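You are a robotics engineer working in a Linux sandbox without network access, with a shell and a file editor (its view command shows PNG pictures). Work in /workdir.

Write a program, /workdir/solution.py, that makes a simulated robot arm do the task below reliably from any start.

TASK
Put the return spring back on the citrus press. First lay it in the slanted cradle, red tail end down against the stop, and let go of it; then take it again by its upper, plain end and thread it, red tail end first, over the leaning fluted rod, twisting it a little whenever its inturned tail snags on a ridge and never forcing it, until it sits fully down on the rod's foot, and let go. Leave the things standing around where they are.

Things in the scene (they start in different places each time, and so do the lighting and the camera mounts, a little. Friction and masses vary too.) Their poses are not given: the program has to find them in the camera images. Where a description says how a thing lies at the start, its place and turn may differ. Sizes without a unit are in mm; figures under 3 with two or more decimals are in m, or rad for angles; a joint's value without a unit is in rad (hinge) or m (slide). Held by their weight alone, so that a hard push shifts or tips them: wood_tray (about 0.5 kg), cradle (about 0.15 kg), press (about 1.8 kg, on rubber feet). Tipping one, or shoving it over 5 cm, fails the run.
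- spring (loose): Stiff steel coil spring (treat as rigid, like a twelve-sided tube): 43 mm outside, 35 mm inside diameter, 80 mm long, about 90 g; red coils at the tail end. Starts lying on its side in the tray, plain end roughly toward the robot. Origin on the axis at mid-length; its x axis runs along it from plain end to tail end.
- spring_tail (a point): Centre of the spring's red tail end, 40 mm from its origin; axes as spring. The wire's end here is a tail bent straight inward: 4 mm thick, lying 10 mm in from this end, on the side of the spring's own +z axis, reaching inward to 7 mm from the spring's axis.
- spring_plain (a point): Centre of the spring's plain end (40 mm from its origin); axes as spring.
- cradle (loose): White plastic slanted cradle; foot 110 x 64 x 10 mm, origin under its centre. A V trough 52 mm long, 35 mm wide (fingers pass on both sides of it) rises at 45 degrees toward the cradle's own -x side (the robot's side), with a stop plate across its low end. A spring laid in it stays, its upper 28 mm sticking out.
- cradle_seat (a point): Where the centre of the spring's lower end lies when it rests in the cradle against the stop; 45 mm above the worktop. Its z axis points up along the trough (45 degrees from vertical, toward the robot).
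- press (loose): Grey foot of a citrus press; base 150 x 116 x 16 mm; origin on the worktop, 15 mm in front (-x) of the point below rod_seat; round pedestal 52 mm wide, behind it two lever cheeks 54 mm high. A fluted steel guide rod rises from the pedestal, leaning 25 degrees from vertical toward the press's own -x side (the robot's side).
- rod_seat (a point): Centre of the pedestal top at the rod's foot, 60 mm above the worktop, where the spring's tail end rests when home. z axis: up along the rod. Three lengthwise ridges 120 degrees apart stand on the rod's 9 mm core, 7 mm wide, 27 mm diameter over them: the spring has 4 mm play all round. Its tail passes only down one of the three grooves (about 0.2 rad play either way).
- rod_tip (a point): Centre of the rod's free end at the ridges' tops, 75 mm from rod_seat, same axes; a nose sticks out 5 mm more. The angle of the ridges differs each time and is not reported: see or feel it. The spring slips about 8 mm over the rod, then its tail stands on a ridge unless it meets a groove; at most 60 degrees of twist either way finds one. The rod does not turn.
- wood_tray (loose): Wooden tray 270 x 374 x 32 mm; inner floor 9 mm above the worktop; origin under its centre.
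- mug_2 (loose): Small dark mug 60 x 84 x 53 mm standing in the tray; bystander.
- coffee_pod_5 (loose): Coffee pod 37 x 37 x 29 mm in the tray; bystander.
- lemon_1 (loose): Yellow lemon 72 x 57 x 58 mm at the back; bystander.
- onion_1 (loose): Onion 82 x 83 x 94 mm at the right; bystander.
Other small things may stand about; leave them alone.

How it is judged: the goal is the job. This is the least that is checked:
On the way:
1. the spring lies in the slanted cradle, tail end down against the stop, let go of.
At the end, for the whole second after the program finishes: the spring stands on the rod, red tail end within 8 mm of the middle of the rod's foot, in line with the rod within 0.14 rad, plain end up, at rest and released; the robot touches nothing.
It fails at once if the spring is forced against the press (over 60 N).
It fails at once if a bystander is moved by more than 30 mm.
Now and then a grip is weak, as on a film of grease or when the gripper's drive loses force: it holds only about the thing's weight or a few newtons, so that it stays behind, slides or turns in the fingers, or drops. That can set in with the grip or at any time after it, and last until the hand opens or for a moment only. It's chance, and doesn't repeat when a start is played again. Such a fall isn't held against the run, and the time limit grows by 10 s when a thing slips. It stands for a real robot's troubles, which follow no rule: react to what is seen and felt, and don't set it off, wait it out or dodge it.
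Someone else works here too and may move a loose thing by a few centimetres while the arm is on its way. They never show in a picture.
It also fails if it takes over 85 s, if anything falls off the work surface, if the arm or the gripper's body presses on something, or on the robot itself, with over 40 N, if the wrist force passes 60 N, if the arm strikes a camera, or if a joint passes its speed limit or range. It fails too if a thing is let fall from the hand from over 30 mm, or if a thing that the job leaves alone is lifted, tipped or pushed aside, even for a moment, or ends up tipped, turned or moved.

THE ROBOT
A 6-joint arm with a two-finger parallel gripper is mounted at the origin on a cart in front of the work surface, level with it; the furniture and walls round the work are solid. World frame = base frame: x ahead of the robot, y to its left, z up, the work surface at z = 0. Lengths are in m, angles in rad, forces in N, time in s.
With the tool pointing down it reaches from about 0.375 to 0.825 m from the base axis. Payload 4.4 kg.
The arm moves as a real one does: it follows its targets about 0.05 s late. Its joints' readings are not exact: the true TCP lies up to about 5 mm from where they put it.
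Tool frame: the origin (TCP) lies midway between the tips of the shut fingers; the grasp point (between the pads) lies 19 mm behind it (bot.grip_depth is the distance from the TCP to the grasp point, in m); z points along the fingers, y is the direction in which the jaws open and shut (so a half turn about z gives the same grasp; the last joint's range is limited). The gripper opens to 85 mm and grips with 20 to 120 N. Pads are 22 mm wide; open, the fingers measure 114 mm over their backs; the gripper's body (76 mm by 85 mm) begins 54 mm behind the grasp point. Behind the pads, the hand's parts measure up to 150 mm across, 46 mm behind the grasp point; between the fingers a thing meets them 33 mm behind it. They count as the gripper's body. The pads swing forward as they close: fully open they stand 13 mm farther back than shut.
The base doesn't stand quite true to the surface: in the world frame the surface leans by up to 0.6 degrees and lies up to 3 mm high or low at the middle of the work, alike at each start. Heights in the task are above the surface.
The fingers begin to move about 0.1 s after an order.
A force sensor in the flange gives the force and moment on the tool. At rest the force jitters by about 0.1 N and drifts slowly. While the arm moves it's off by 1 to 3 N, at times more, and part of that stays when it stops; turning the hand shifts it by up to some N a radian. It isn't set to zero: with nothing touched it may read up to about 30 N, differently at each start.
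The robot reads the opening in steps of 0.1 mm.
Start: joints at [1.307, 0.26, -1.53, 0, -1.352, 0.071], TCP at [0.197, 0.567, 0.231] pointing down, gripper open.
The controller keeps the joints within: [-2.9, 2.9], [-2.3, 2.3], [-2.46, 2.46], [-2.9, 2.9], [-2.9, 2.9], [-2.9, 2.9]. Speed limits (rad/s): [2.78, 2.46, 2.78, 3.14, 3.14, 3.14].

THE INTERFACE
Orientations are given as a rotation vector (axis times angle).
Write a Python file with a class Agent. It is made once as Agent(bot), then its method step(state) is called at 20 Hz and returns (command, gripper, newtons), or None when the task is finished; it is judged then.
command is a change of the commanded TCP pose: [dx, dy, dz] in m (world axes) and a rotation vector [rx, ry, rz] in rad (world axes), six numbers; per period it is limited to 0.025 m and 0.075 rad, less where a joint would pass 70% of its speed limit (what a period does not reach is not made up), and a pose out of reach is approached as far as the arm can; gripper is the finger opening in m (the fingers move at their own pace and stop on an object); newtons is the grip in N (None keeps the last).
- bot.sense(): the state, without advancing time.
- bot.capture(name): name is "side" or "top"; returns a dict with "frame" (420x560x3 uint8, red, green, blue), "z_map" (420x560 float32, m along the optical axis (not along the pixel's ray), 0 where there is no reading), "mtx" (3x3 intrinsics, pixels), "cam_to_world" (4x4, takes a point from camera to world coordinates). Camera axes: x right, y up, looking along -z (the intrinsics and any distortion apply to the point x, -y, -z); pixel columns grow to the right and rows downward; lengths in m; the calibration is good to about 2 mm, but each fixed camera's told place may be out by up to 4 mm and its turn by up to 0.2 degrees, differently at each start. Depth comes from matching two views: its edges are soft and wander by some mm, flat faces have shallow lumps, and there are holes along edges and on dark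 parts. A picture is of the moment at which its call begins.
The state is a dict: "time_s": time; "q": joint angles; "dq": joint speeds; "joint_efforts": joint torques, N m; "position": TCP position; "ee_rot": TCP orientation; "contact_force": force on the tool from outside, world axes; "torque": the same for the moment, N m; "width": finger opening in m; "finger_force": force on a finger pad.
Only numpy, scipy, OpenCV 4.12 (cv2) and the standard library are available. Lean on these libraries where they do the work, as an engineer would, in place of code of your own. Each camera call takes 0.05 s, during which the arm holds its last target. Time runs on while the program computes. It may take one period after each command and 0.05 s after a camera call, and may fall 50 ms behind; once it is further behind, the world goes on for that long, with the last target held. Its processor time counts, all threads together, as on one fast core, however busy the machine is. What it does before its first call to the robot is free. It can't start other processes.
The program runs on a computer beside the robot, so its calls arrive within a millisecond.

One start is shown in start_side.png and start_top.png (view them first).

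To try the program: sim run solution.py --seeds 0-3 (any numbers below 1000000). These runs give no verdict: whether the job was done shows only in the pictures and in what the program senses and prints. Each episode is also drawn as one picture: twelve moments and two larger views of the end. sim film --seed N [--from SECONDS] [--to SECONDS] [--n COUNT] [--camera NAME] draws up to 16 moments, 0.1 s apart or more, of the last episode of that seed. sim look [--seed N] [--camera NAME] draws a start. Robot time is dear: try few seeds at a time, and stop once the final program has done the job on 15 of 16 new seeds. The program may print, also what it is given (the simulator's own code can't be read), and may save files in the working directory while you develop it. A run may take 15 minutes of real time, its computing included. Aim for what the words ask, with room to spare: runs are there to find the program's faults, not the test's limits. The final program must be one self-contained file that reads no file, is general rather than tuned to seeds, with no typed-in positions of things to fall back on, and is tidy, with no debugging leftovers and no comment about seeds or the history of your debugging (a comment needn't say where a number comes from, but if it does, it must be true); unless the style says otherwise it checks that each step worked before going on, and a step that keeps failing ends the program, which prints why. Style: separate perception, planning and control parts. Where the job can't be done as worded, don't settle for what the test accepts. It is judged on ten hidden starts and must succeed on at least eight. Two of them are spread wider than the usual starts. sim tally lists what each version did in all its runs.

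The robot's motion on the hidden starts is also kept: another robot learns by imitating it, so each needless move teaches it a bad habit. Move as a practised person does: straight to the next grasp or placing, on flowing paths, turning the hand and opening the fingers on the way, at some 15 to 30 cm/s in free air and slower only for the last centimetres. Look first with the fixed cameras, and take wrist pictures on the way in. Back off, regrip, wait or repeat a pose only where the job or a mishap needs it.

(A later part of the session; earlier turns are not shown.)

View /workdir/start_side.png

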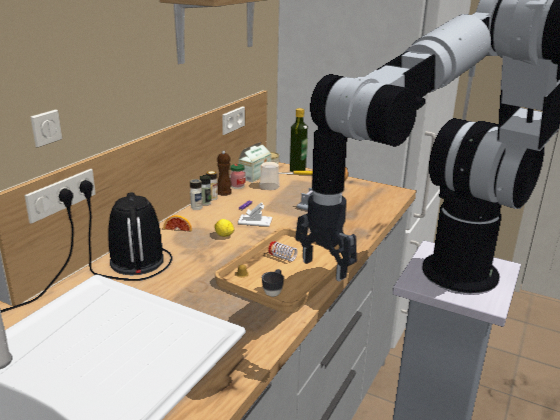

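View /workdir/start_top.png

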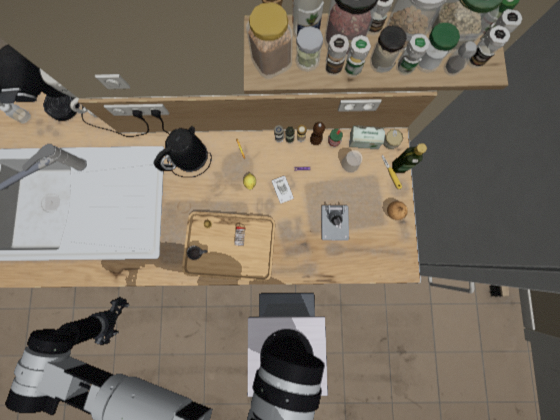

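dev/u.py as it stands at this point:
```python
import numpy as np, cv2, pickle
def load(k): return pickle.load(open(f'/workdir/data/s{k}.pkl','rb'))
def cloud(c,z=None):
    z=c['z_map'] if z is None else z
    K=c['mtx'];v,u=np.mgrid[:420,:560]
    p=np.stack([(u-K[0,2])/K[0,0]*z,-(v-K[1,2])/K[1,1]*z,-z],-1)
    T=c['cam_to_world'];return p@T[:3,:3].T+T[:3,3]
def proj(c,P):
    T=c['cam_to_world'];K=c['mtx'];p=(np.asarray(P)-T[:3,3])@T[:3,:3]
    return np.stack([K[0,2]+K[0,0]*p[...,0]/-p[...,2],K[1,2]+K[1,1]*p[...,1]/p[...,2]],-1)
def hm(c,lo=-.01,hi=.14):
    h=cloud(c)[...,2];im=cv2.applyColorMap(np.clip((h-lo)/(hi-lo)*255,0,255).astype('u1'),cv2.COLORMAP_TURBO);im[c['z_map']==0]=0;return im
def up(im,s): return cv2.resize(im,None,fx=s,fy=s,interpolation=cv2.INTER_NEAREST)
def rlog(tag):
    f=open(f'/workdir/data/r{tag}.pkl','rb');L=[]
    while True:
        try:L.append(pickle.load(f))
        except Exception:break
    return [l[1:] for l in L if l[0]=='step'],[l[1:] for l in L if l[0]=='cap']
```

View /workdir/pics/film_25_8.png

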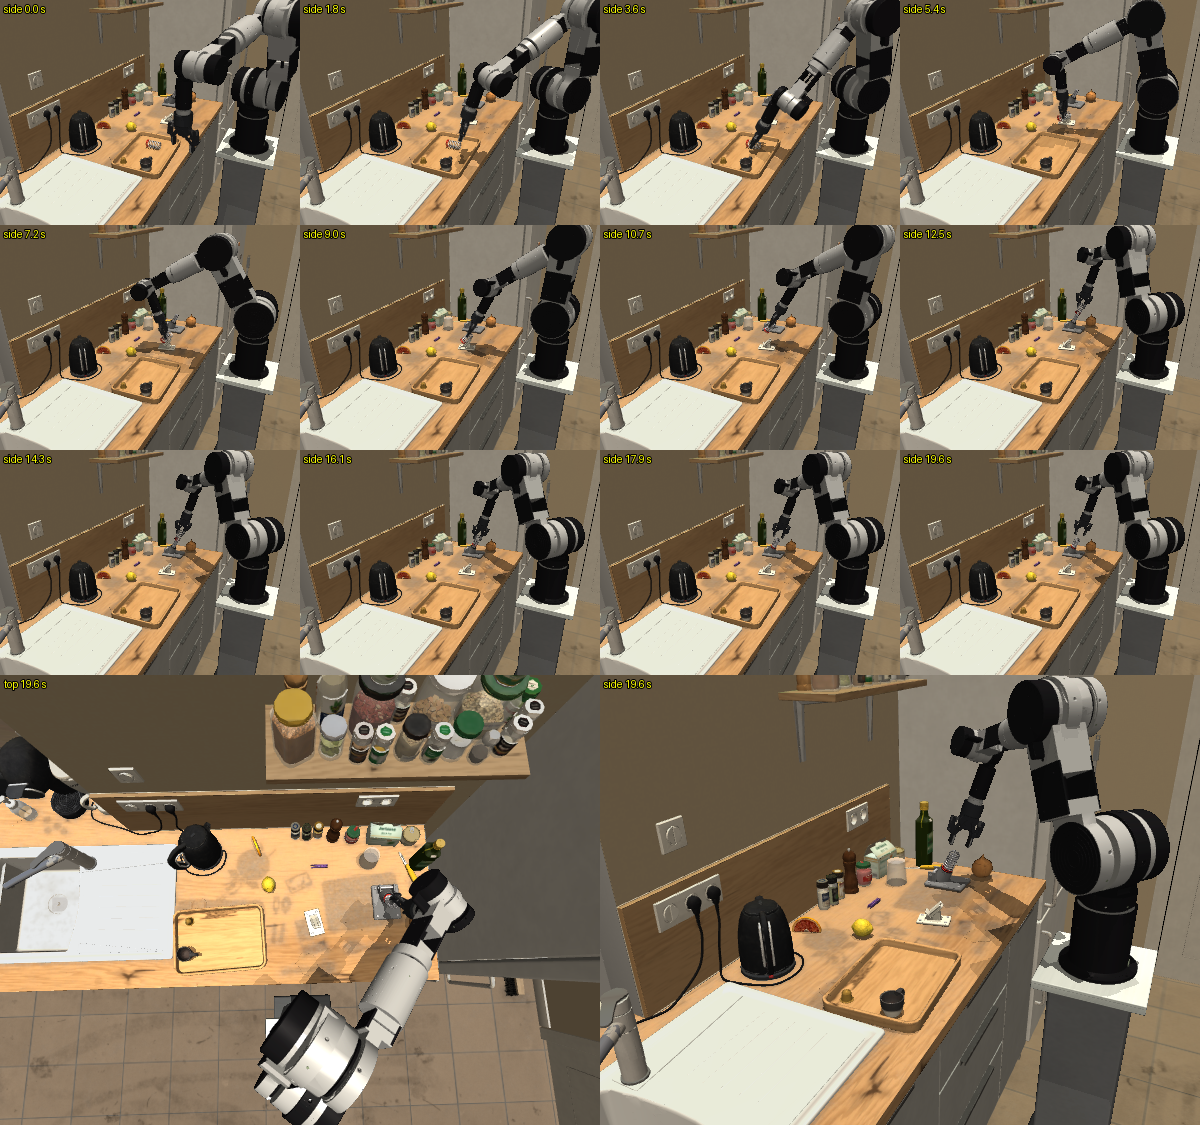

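```bash
cd /workdir/dev; cat > t20.py <<'E'
from u import *
import sys,numpy as np
np.set_printoptions(precision=1,suppress=True,linewidth=200)
for tag,a,b in (('029933',8.1,10.6),('067539',8.0,10.6)):
    print(tag)
    for r in rlog(tag):
        if r[0]=='step' and a<r[1]['time_s']<b:
            s=r[1];print('%.2f w %.1f ff %.1f'%(s['time_s'],s['width']*1e3,s['finger_force']),r[5][:3],r[5][3:]*10)
E
python3 t20.py
```

```bash
cd /workdir; sim run dev/logged.py --seeds 12-15
```

```text
029933
067539
```

```text
seed 12: ran (20.04 s, 0.14 s of it while the program computed)
  peaks (forces smoothed over 0.04 s; joint_speed as a share of its limit): {'wrist_N': 12.04, 'joint_speed': 0.48}
  printed:
    LOG 037622
       grasp [0.63  0.244 0.036] [0.65 0.76 0.  ] 0.042 65 0.075
       watch top None None [0.  0.  3.8 0.  0.  0. ]
       watch side (array([-0.1, -0.7]), 0.8) 0.0 [-1.5  0.4  3.   1.1  0.7 -0.4]
       gap cradle -0.1 [ 0. -0.] [ 451.8  -84.6 -278.5] {'spring': [-0.5, 0.7], 'press': [-1.0, 0.4], 'cradle': [-0.7, 0.3]}
       grasp [ 0.48  -0.093  0.048] [ 0.684 -0.19  -0.704] 0.065 30 0.066
      9.7 s: the spring lies in the cradle
       watch top (array([1.1, 0.5]), 0.83) 0.0 [-0.8  5.   3.2  0.8  0.5  0.7]
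       watch side (array([0. , 0.6]), 0.77) 0.0 [-0.8  4.7  3.3  1.2 -0.5  2.9]
       watch side (array([0.5, 0.3]), 0.61) 0.0 [ 0.7  5.   3.2  0.6 -1.2  3.4]
       watch top None None [ 0.7  5.   3.2  0.6 -1.2  3.4]
       14.3 touch to_go 66.9 push 4.4 aside [0. 0.]
       watch side (array([0.4, 0.2]), 0.72) 0.0007979030791456732 [ 1.   5.2  2.9  1.1 -1.8  3.7]
       17.6 touch to_go 0.6 push 3.7 aside [-0.2  0.9]
       gap press -1.2 [-0.2 -0.4] [ 614.  -175.6  326. ] {'spring': [-0.5, 0.7], 'press': [-1.0, 0.5], 'cradle': [-0.7, 0.3]}
     18.6 s: the spring sits on the rod's foot
seed 13: ran (26.72 s, 0.12 s of it while the program computed)
  peaks (forces smoothed over 0.04 s; joint_speed as a share of its limit): {'wrist_N': 42.46, 'joint_speed': 0.48}; upsets: ['cradle was moved 32 mm at 6.3 s']
  printed:
    LOG 023552
       grasp [0.558 0.29  0.037] [ 0.994 -0.11  -0.   ] 0.042 65 0.075
       watch top (array([2., 0.]), 0.62) 0.0 [ 0.8  7.4  5.4 -0.3 -0.4  0.1]
      7.7 s: the cradle has been moved
       watch side (array([1.2, 0.2]), 0.82) 0.0 [ 3.7  8.1  2.9 -0.4 -3.4  0.6]
       watch side (array([ 0.1, -0.1]), 0.83) 0.0 [ 3.7  8.2  2.7 -0.2 -3.5  0.6]
       9.4 touch to_go 2.5 push 8.7 aside [0. 0.]
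       gap cradle -0.2 [0.2 0.2] [ 463.8 -333.5 -217.1] {'spring': [2.2, 1.3]}
       grasp [ 0.493 -0.34   0.048] [ 0.694 -0.149 -0.704] 0.065 12 0.066
     11.1 s: the spring lies in the cradle
       watch top (array([-0.8, -0.7]), 0.77) 0.0 [ 2.5  5.5  1.6  0.2 -1.2 -1.9]
       watch side (array([-0. ,  1.2]), 0.69) 0.0 [ 2.5  5.3  1.8  1.4 -3.   2.1]
       watch side (array([-0.7, -0.6]), 0.58) 0.0 [-0.7  5.5  1.   3.4 -1.6  1.7]
       watch top None None [-0.7  5.5  1.   3.4 -1.6  1.7]
       16.2 touch to_go 65.0 push 5.2 aside [0. 0.]
       16.6 touch to_go 64.9 push 4.4 aside [0. 0.]
       18.3 touch to_go 65.0 push 9.1 aside [0. 0.]
       19.2 touch to_go 65.3 push 3.4 aside [0. 0.]
       19.7 touch to_go 65.2 push 5.7 aside [0. 0.]
       20.2 touch to_go 65.3 push 2.9 aside [0.7 0.3]
       20.8 touch to_go 65.2 push 2.7 aside [2.1 0.9]
       watch side (array([-1.2,  1.4]), 0.77) 0.0056191018184197335 [-1.6  4.8  1.5  1.5 -6.8  1.3]
     22.0 s: the spring has slipped 6 mm in the fingers
       watch side (array([0., 0.]), 0.74) 4.663003528234048e-05 [-1.6  4.8  1.5  1.5 -6.9  1.3]
       24.3 touch to_go 4.7 push 33.2 aside [4.1 0.7]
       gap press 0.5 [-0.1  0.1] [ 641.7  -69.2 -111.8] {'spring': [2.2, 1.3], 'press': [1.2, 1.7]}
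     25.3 s: the spring sits on the rod's foot
seed 14: ran (20.98 s, 0.13 s of it while the program computed)
  peaks (forces smoothed over 0.04 s; joint_speed as a share of its limit): {'wrist_N': 11.29, 'joint_speed': 0.55}
  printed:
    LOG 055941
       grasp [0.544 0.348 0.032] [0.745 0.667 0.   ] 0.042 70 0.075
       watch top (array([ 1.9, -1.9]), 0.84) 0.0 [-6.7  7.4 -0.8 -0.4 -0.2 -0.1]
       watch side (array([ 0.9, -0.2]), 0.79) 0.0 [-5.   8.8 -3.1 -0.5 -2.  -0. ]
       8.4 touch to_go 3.6 push 2.7 aside [0. 0.]
       gap cradle 1.7 [-0.4  0.1] [ 664.  -173.5 -140.9] {'spring': [-1.1, -1.3], 'press': [-1.5, -0.7]}
       grasp [ 0.694 -0.178  0.043] [ 0.701 -0.095 -0.707] 0.065 12 0.066
     10.2 s: the spring lies in the cradle
       watch top (array([-0. ,  0.2]), 0.83) 0.0 [-5.   8.8 -3.1  0.4  0.1  1. ]
       watch side (array([-0.3,  0.2]), 0.7) 0.0 [-5.2  8.4 -3.1  0.5 -0.4  1.3]
       watch side (array([-0.9,  1.3]), 0.78) 0.0 [-3.9  7.3  0.3 -2.7  0.1  0.8]
       watch top None None [-3.9  7.3  0.3 -2.7  0.1  0.8]
       15.4 touch to_go 66.8 push 7.0 aside [0. 0.]
       watch side (array([0.1, 0.4]), 0.8) 0.001295022012861806 [-3.5  7.3  0.3 -2.8 -1.2  1. ]
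       18.6 touch to_go 1.5 push 2.5 aside [0.  0.7]
       gap press 1.5 [-0.8 -0. ] [474.2  49.1 -49. ] {'spring': [-1.1, -1.3], 'press': [-1.5, -0.7]}
     19.6 s: the spring sits on the rod's foot
seed 15: ran (1.46 s, 0.06 s of it while the program computed)
  peaks (forces smoothed over 0.04 s; joint_speed as a share of its limit): {'wrist_N': 0.03, 'joint_speed': 0.0}
  printed:
    LOG 018470
    Stopped: the press is not to be seen
seed 12 drawn, picture: /workdir/pics/film_29_12.png
seed 13 drawn, picture: /workdir/pics/film_29_13.png
seed 14 drawn, picture: /workdir/pics/film_29_14.png
4 run
```

```bash
cd /workdir/dev; cat u.py pl.py cv.py; python3 pl.py 023552; sim look --seed 15 --camera top
```

```text
import numpy as np, cv2, pickle
def load(k): return pickle.load(open(f'/workdir/data/s{k}.pkl','rb'))
def cloud(c,z=None):
    z=c['z_map'] if z is None else z
    K=c['mtx'];v,u=np.mgrid[:420,:560]
    p=np.stack([(u-K[0,2])/K[0,0]*z,-(v-K[1,2])/K[1,1]*z,-z],-1)
    T=c['cam_to_world'];return p@T[:3,:3].T+T[:3,3]
def proj(c,P):
    T=c['cam_to_world'];K=c['mtx'];p=(np.asarray(P)-T[:3,3])@T[:3,:3]
    return np.stack([K[0,2]+K[0,0]*p[...,0]/-p[...,2],K[1,2]+K[1,1]*p[...,1]/p[...,2]],-1)
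def hm(c,lo=-.01,hi=.14):
    h=cloud(c)[...,2];im=cv2.applyColorMap(np.clip((h-lo)/(hi-lo)*255,0,255).astype('u1'),cv2.COLORMAP_TURBO);im[c['z_map']==0]=0;return im
def up(im,s): return cv2.resize(im,None,fx=s,fy=s,interpolation=cv2.INTER_NEAREST)
def rlog(tag):
    f=open(f'/workdir/data/r{tag}.pkl','rb');L=[]
    while True:
        try:L.append(pickle.load(f))
        except Exception:break
    return [l[1:] for l in L if l[0]=='step'],[l[1:] for l in L if l[0]=='cap']
from u import *
from plot import plot
from P import *
import sys
log,caps=rlog(sys.argv[1]);t=np.array([l[0]['time_s'] for l in log])
P=np.array([l[0]['position'] for l in log]);T=np.array([l[1][:3] for l in log]);W=np.array([l[4] for l in log])
e=np.zeros_like(P);e[2:]=P[2:]-(.2*T[1:-1]+.8*T[:-2])
V=np.array([np.linalg.norm((forward(l[0]['q'])[2]@l[0]['dq'])[:3]) for l in log])
F=np.array([l[0]['contact_force'] for l in log])
m=np.array([l[5] is not None for l in log]);pan=[('err',e*1e3),('speed',V),('z',P[:,2]),('F',F-F[0]),('width,squeeze',np.array([[l[0]['width']*1e3,l[0]['finger_force']] for l in log]))]
plot(t,pan,'/tmp/1.png',H=150);ims=[cv2.imread('/tmp/1.png')]
if m.any():
    D=np.array([l[5] for l in log if l[5] is not None])
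    plot(t[m],[('depth',np.clip(D[:,0],-3,20)),('twist',D[:,1]),('push/raw',np.c_[D[:,2],-D[:,5]]),('side, raw side',D[:,[3,4,6,7]]),('moment',D[:,8:11]),('off, aside',D[:,11:15])],'/tmp/2.png',H=170);ims.append(cv2.imread('/tmp/2.png'))
cv2.imwrite('/workdir/a.png',np.vstack(ims))
from u import *
import sys
from scipy.spatial.transform import Rotation as R
log,caps=rlog(sys.argv[1]);t0=float(sys.argv[2]) if len(sys.argv)>2 else 0;ims=[]
for n,st,c in caps:
    if st['time_s']<t0:continue
    P=st['position']+R.from_rotvec(st['ee_rot']).apply([0,0,.03]);u,v=proj(c,P).astype(int);h=38
    im=cv2.resize(cv2.getRectSubPix(c['frame'][...,::-1].copy(),(2*h,2*h),(float(u),float(v))),None,fx=5,fy=5,interpolation=cv2.INTER_CUBIC);cv2.putText(im,'%s %.1f'%(n,st['time_s']),(3,15),0,.6,(0,255,255),2);ims.append(im)
ims=ims[:20]
while len(ims)%5: ims.append(ims[0]*0)
cv2.imwrite('../b.png',np.vstack([np.hstack(ims[i:i+5]) for i in range(0,len(ims),5)]))
picture: /workdir/dev/pics/look_2.png
```

View /workdir/a.png

View /workdir/dev/pics/look_2.png

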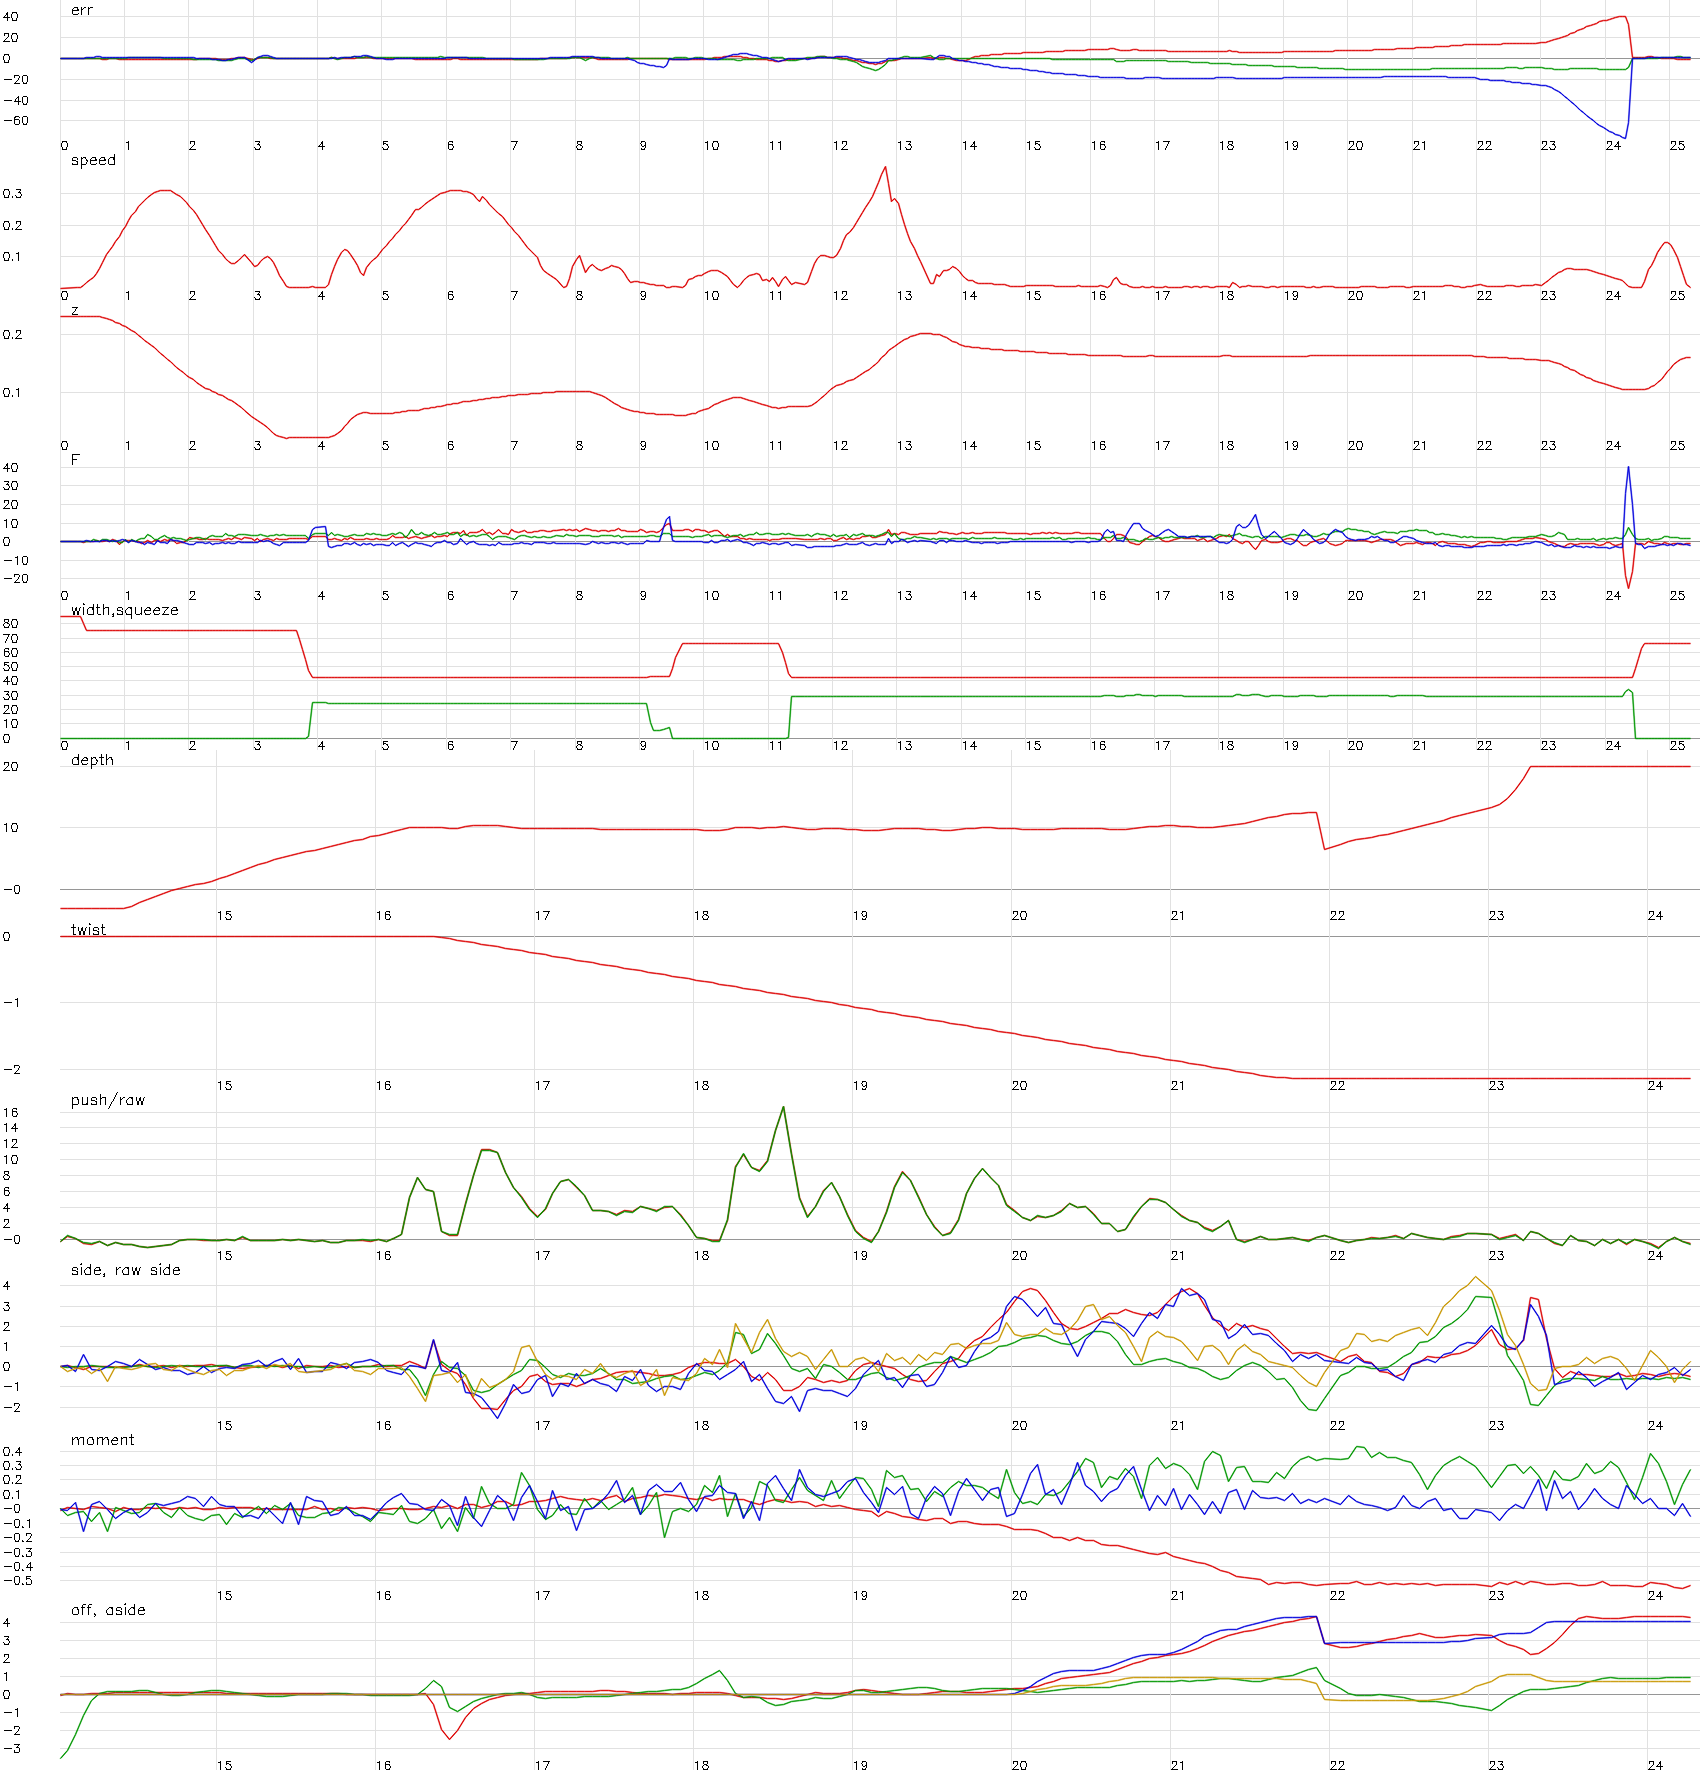

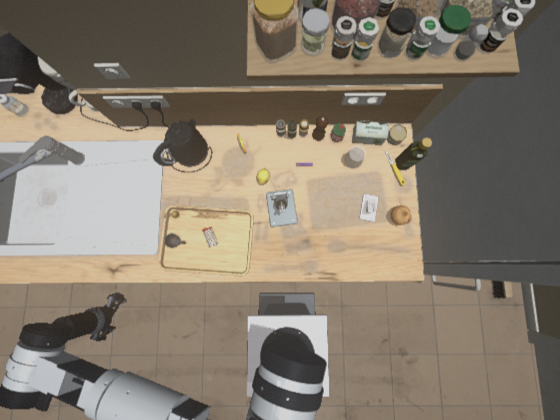

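```bash
cd /workdir/dev; cat > t20.py <<'E'
from u import *
import sys,numpy as np
np.set_printoptions(precision=1,suppress=True,linewidth=200)
for tag,a,b in (('023552',23.7,24.6),('029933',8.1,10.3),):
    print(tag)
    for r in rlog(tag)[0]:
        s=r[0]
        if a<s['time_s']<b:
            print('%.2f w %.1f op %.2f ff %.1f'%(s['time_s'],s['width']*1e3,r[2]*1e3,s['finger_force']),r[4][:3],r[4][3:]*10,r[5] is not None and r[5][0])
E
python3 t20.py
cat > t21.py <<'E'
from u import *
from P import *
log,caps=rlog('018470');c=caps[0][2];top=View('top',c)
print(top.wood,top.lit,np.percentile(c['frame'][::5,::5].reshape(-1,3),1.5,axis=0))
s=(slice(160,250),slice(240,420))
g=lambda x:cv2.cvtColor(np.clip(x*255,0,255).astype('u1'),8)
cv2.imwrite('../a.png',np.vstack([np.hstack([up(c['frame'][s][...,::-1],5),up(g(top.warmth[s]/top.wood*.5+.25),5)]),np.hstack([up(hm(c)[s],5),up(g(top.hidden[s]*.5+.5*(top.warmth[s]<.4*top.wood)),5)])]))
w=Worktop(top);print(w.plane)
E
python3 t21.py
```

View /workdir/a.png

```text
023552
23.72 w 42.5 op 0.00 ff 29.0 [ 0.3 -0.8  0.1] [-2.8  2.1  4.4] 46.221112873108886
23.77 w 42.5 op 0.00 ff 29.0 [ 0.6 -0.6 -0.3] [-2.7  2.4  4.7] 49.085688987618354
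23.82 w 42.5 op 0.00 ff 29.0 [ 0.3 -0.3  0.1] [-2.6  2.4  4.7] 51.80902640448841
23.87 w 42.5 op 0.00 ff 29.0 [ 0.1 -1.1 -0.6] [-2.7  2.3  4.6] 54.37888192966137
23.92 w 42.5 op 0.00 ff 29.0 [-0.7 -0.7 -0.3] [-2.7  2.3  4.4] 56.807295195052454
23.97 w 42.5 op 0.00 ff 29.0 [ 0.2 -0.4 -0.3] [-2.5  2.2  4.8] 59.0889477938386
24.02 w 42.5 op 0.00 ff 29.0 [ 0.9 -0.7 -0.2] [-2.5  2.3  4.7] 61.19224474893184
24.07 w 42.5 op 42.97 ff 29.0 [ 0.9 -0.5 -0.8] [-2.5  2.3  4.6] 63.15211256964162
24.12 w 42.5 op 42.97 ff 29.0 [ 0.1 -0.3 -0.3] [-2.6  2.1  4.6] 64.94276402438346
24.17 w 42.5 op 42.97 ff 29.0 [-0.8  0.  -0.2] [-2.6  2.2  4.5] 66.55806437879995
24.22 w 42.5 op 42.97 ff 29.0 [-0.  -0.4 -0.3] [-2.6  2.2  4.7] 68.01946847262816
24.27 w 42.5 op 42.97 ff 29.0 [ 0.5 -0.2 -0.5] [-2.7  2.4  4.6] 69.30531110975878
24.32 w 42.6 op 66.00 ff 32.3 [-16.9   2.   28.5] [-10.4  11.5  -1. ] False
24.37 w 42.6 op 66.00 ff 34.1 [-23.4   5.5  43.3] [-10.   13.2  -1.6] False
24.42 w 42.6 op 66.00 ff 31.6 [-14.8   2.1  22.6] [-6.6 12.3  0.6] False
24.47 w 48.4 op 66.00 ff 0.0 [ 0.5 -0.4  1.8] [-2.9  1.2  4.7] False
24.52 w 55.7 op 66.00 ff 0.0 [ 0.4 -0.8  1.3] [-3.2  1.4  4.8] False
24.57 w 63.0 op 66.00 ff 0.0 [ 0.4 -0.9  1. ] [-3.2  1.6  4.8] False
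029933
8.12 w 42.9 op 42.84 ff 5.9 [-0.   1.1  0.9] [ 0.6  0.  -0.2] False
8.18 w 42.9 op 42.84 ff 5.9 [0.2 1.1 0.8] [ 0.7  0.  -0.4] False
8.22 w 42.9 op 42.84 ff 5.9 [-0.2  0.9  0.7] [ 0.6 -0.  -0.4] False
8.28 w 42.9 op 42.84 ff 6.1 [0.5 1.  2.3] [ 0.4  0.6 -0.4] False
8.32 w 42.9 op 66.00 ff 6.7 [ 1.1  2.4 10. ] [ 1.5  3.6 -1.3] False
8.38 w 42.9 op 66.00 ff 6.8 [ 2.   3.  10.8] [ 2.   3.3 -1.1] False
8.43 w 42.9 op 66.00 ff 6.8 [ 1.8  2.9 11.4] [ 1.9  3.6 -1.3] False
8.47 w 48.7 op 66.00 ff 0.0 [0.4 0.5 1.5] [-0.4  0.5  0. ] False
8.53 w 56.1 op 66.00 ff 0.0 [-0.   0.1  1. ] [-0.2  0.4  0.1] False
8.62 w 65.9 op 66.00 ff 0.0 [-0.   0.1  1.3] [-0.3  0.2  0.1] False
8.68 w 66.0 op 66.00 ff 0.0 [-0.2  0.5  0.7] [-0.1  0.6 -0.1] False
8.72 w 66.0 op 66.00 ff 0.0 [0.3 0.3 0.4] [-0.2  0.3 -0.1] False
8.78 w 66.0 op 66.00 ff 0.0 [ 0.1 -0.  -0.4] [-0.   0.1 -0. ] False
8.82 w 66.0 op 66.00 ff 0.0 [ 0.3  0.5 -0.4] [0.1 0.1 0. ] False
8.88 w 66.0 op 66.00 ff 0.0 [-0.1  0.5  0.3] [-0.1  0.2  0.4] False
8.93 w 66.0 op 66.00 ff 0.0 [-0.1  0.9 -0.2] [0.1 0.2 0.1] False
8.97 w 66.0 op 66.00 ff 0.0 [0.1 0.6 0.2] [0.2 0.2 0.3] False
9.03 w 66.0 op 66.00 ff 0.0 [0.  0.4 1. ] [0.3 0.4 0.6] False
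9.07 w 66.0 op 66.00 ff 0.0 [0.1 0.2 0.3] [0.2 0.1 0.7] False
9.12 w 66.0 op 66.00 ff 0.0 [0.4 0.2 0.2] [0.3 0.1 0.9] False
9.18 w 66.0 op 66.00 ff 0.0 [0.2 0.5 0.7] [0.2 0.1 1.2] False
9.22 w 66.0 op 66.00 ff 0.0 [-0.  -0.3  0.1] [0.4 0.2 1.4] False
9.28 w 66.0 op 66.00 ff 0.0 [-0.3 -0.3 -0. ] [0.6 0.2 1.6] False
9.32 w 66.0 op 66.00 ff 0.0 [-0.1 -0.7 -0.5] [ 0.5 -0.   1.9] False
9.38 w 66.0 op 66.00 ff 0.0 [-0.4  0.   0.4] [0.4 0.2 2. ] False
9.43 w 66.0 op 66.00 ff 0.0 [-0.9 -0.9  0.8] [ 0.  -0.   2.2] False
9.47 w 66.0 op 66.00 ff 0.0 [-0.4 -1.4 -0.5] [0.5 0.1 2.3] False
9.53 w 66.0 op 66.00 ff 0.0 [-0.6  0.3  0.6] [ 0.4 -0.1  2.4] False
9.57 w 66.0 op 66.00 ff 0.0 [-0.3  0.  -0.1] [ 0.2 -0.1  2.7] False
9.62 w 66.0 op 66.00 ff 0.0 [-1.1  1.   0.6] [-0.  -0.2  2.3] False
9.68 w 66.0 op 66.00 ff 0.0 [-0.2  0.4  0.1] [ 0.  -0.1  2.8] False
9.72 w 66.0 op 66.00 ff 0.0 [-0.2 -0.1  0. ] [-0.1  0.3  2.7] False
9.78 w 66.0 op 66.00 ff 0.0 [-0.3 -0.2  0.5] [-0.  -0.2  2.9] False
9.82 w 66.0 op 0.00 ff 0.0 [-0.8  0.4  0.4] [ 0.4 -0.3  2.7] False
9.88 w 66.0 op 0.00 ff 0.0 [-0.6  0.2  0.7] [ 0.2 -0.3  2.6] False
9.93 w 66.0 op 0.00 ff 0.0 [-0.4  0.1  0.3] [ 0.2 -0.1  2.5] False
9.97 w 60.2 op 0.00 ff 0.0 [-0.1  0.2  0.2] [ 0.2 -0.   3.1] False
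10.03 w 52.9 op 0.00 ff 0.0 [-0.5  0.5 -0.7] [ 0.4 -0.1  2.5] False
10.07 w 45.4 op 0.00 ff 1.0 [-1.3  2.3  1.9] [ 4.6 -0.7  4.3] False
10.12 w 42.5 op 0.00 ff 30.1 [ 0.   0.2 -0.3] [-0.  -0.1  2.4] False
10.18 w 42.5 op 0.00 ff 30.1 [ 0.1 -0.1 -0.7] [-0.   0.1  2.6] False
0.1141965 421.89502 [45.105 43.    40.   ]
[-0.00077008  0.00858917  0.00305524]
```

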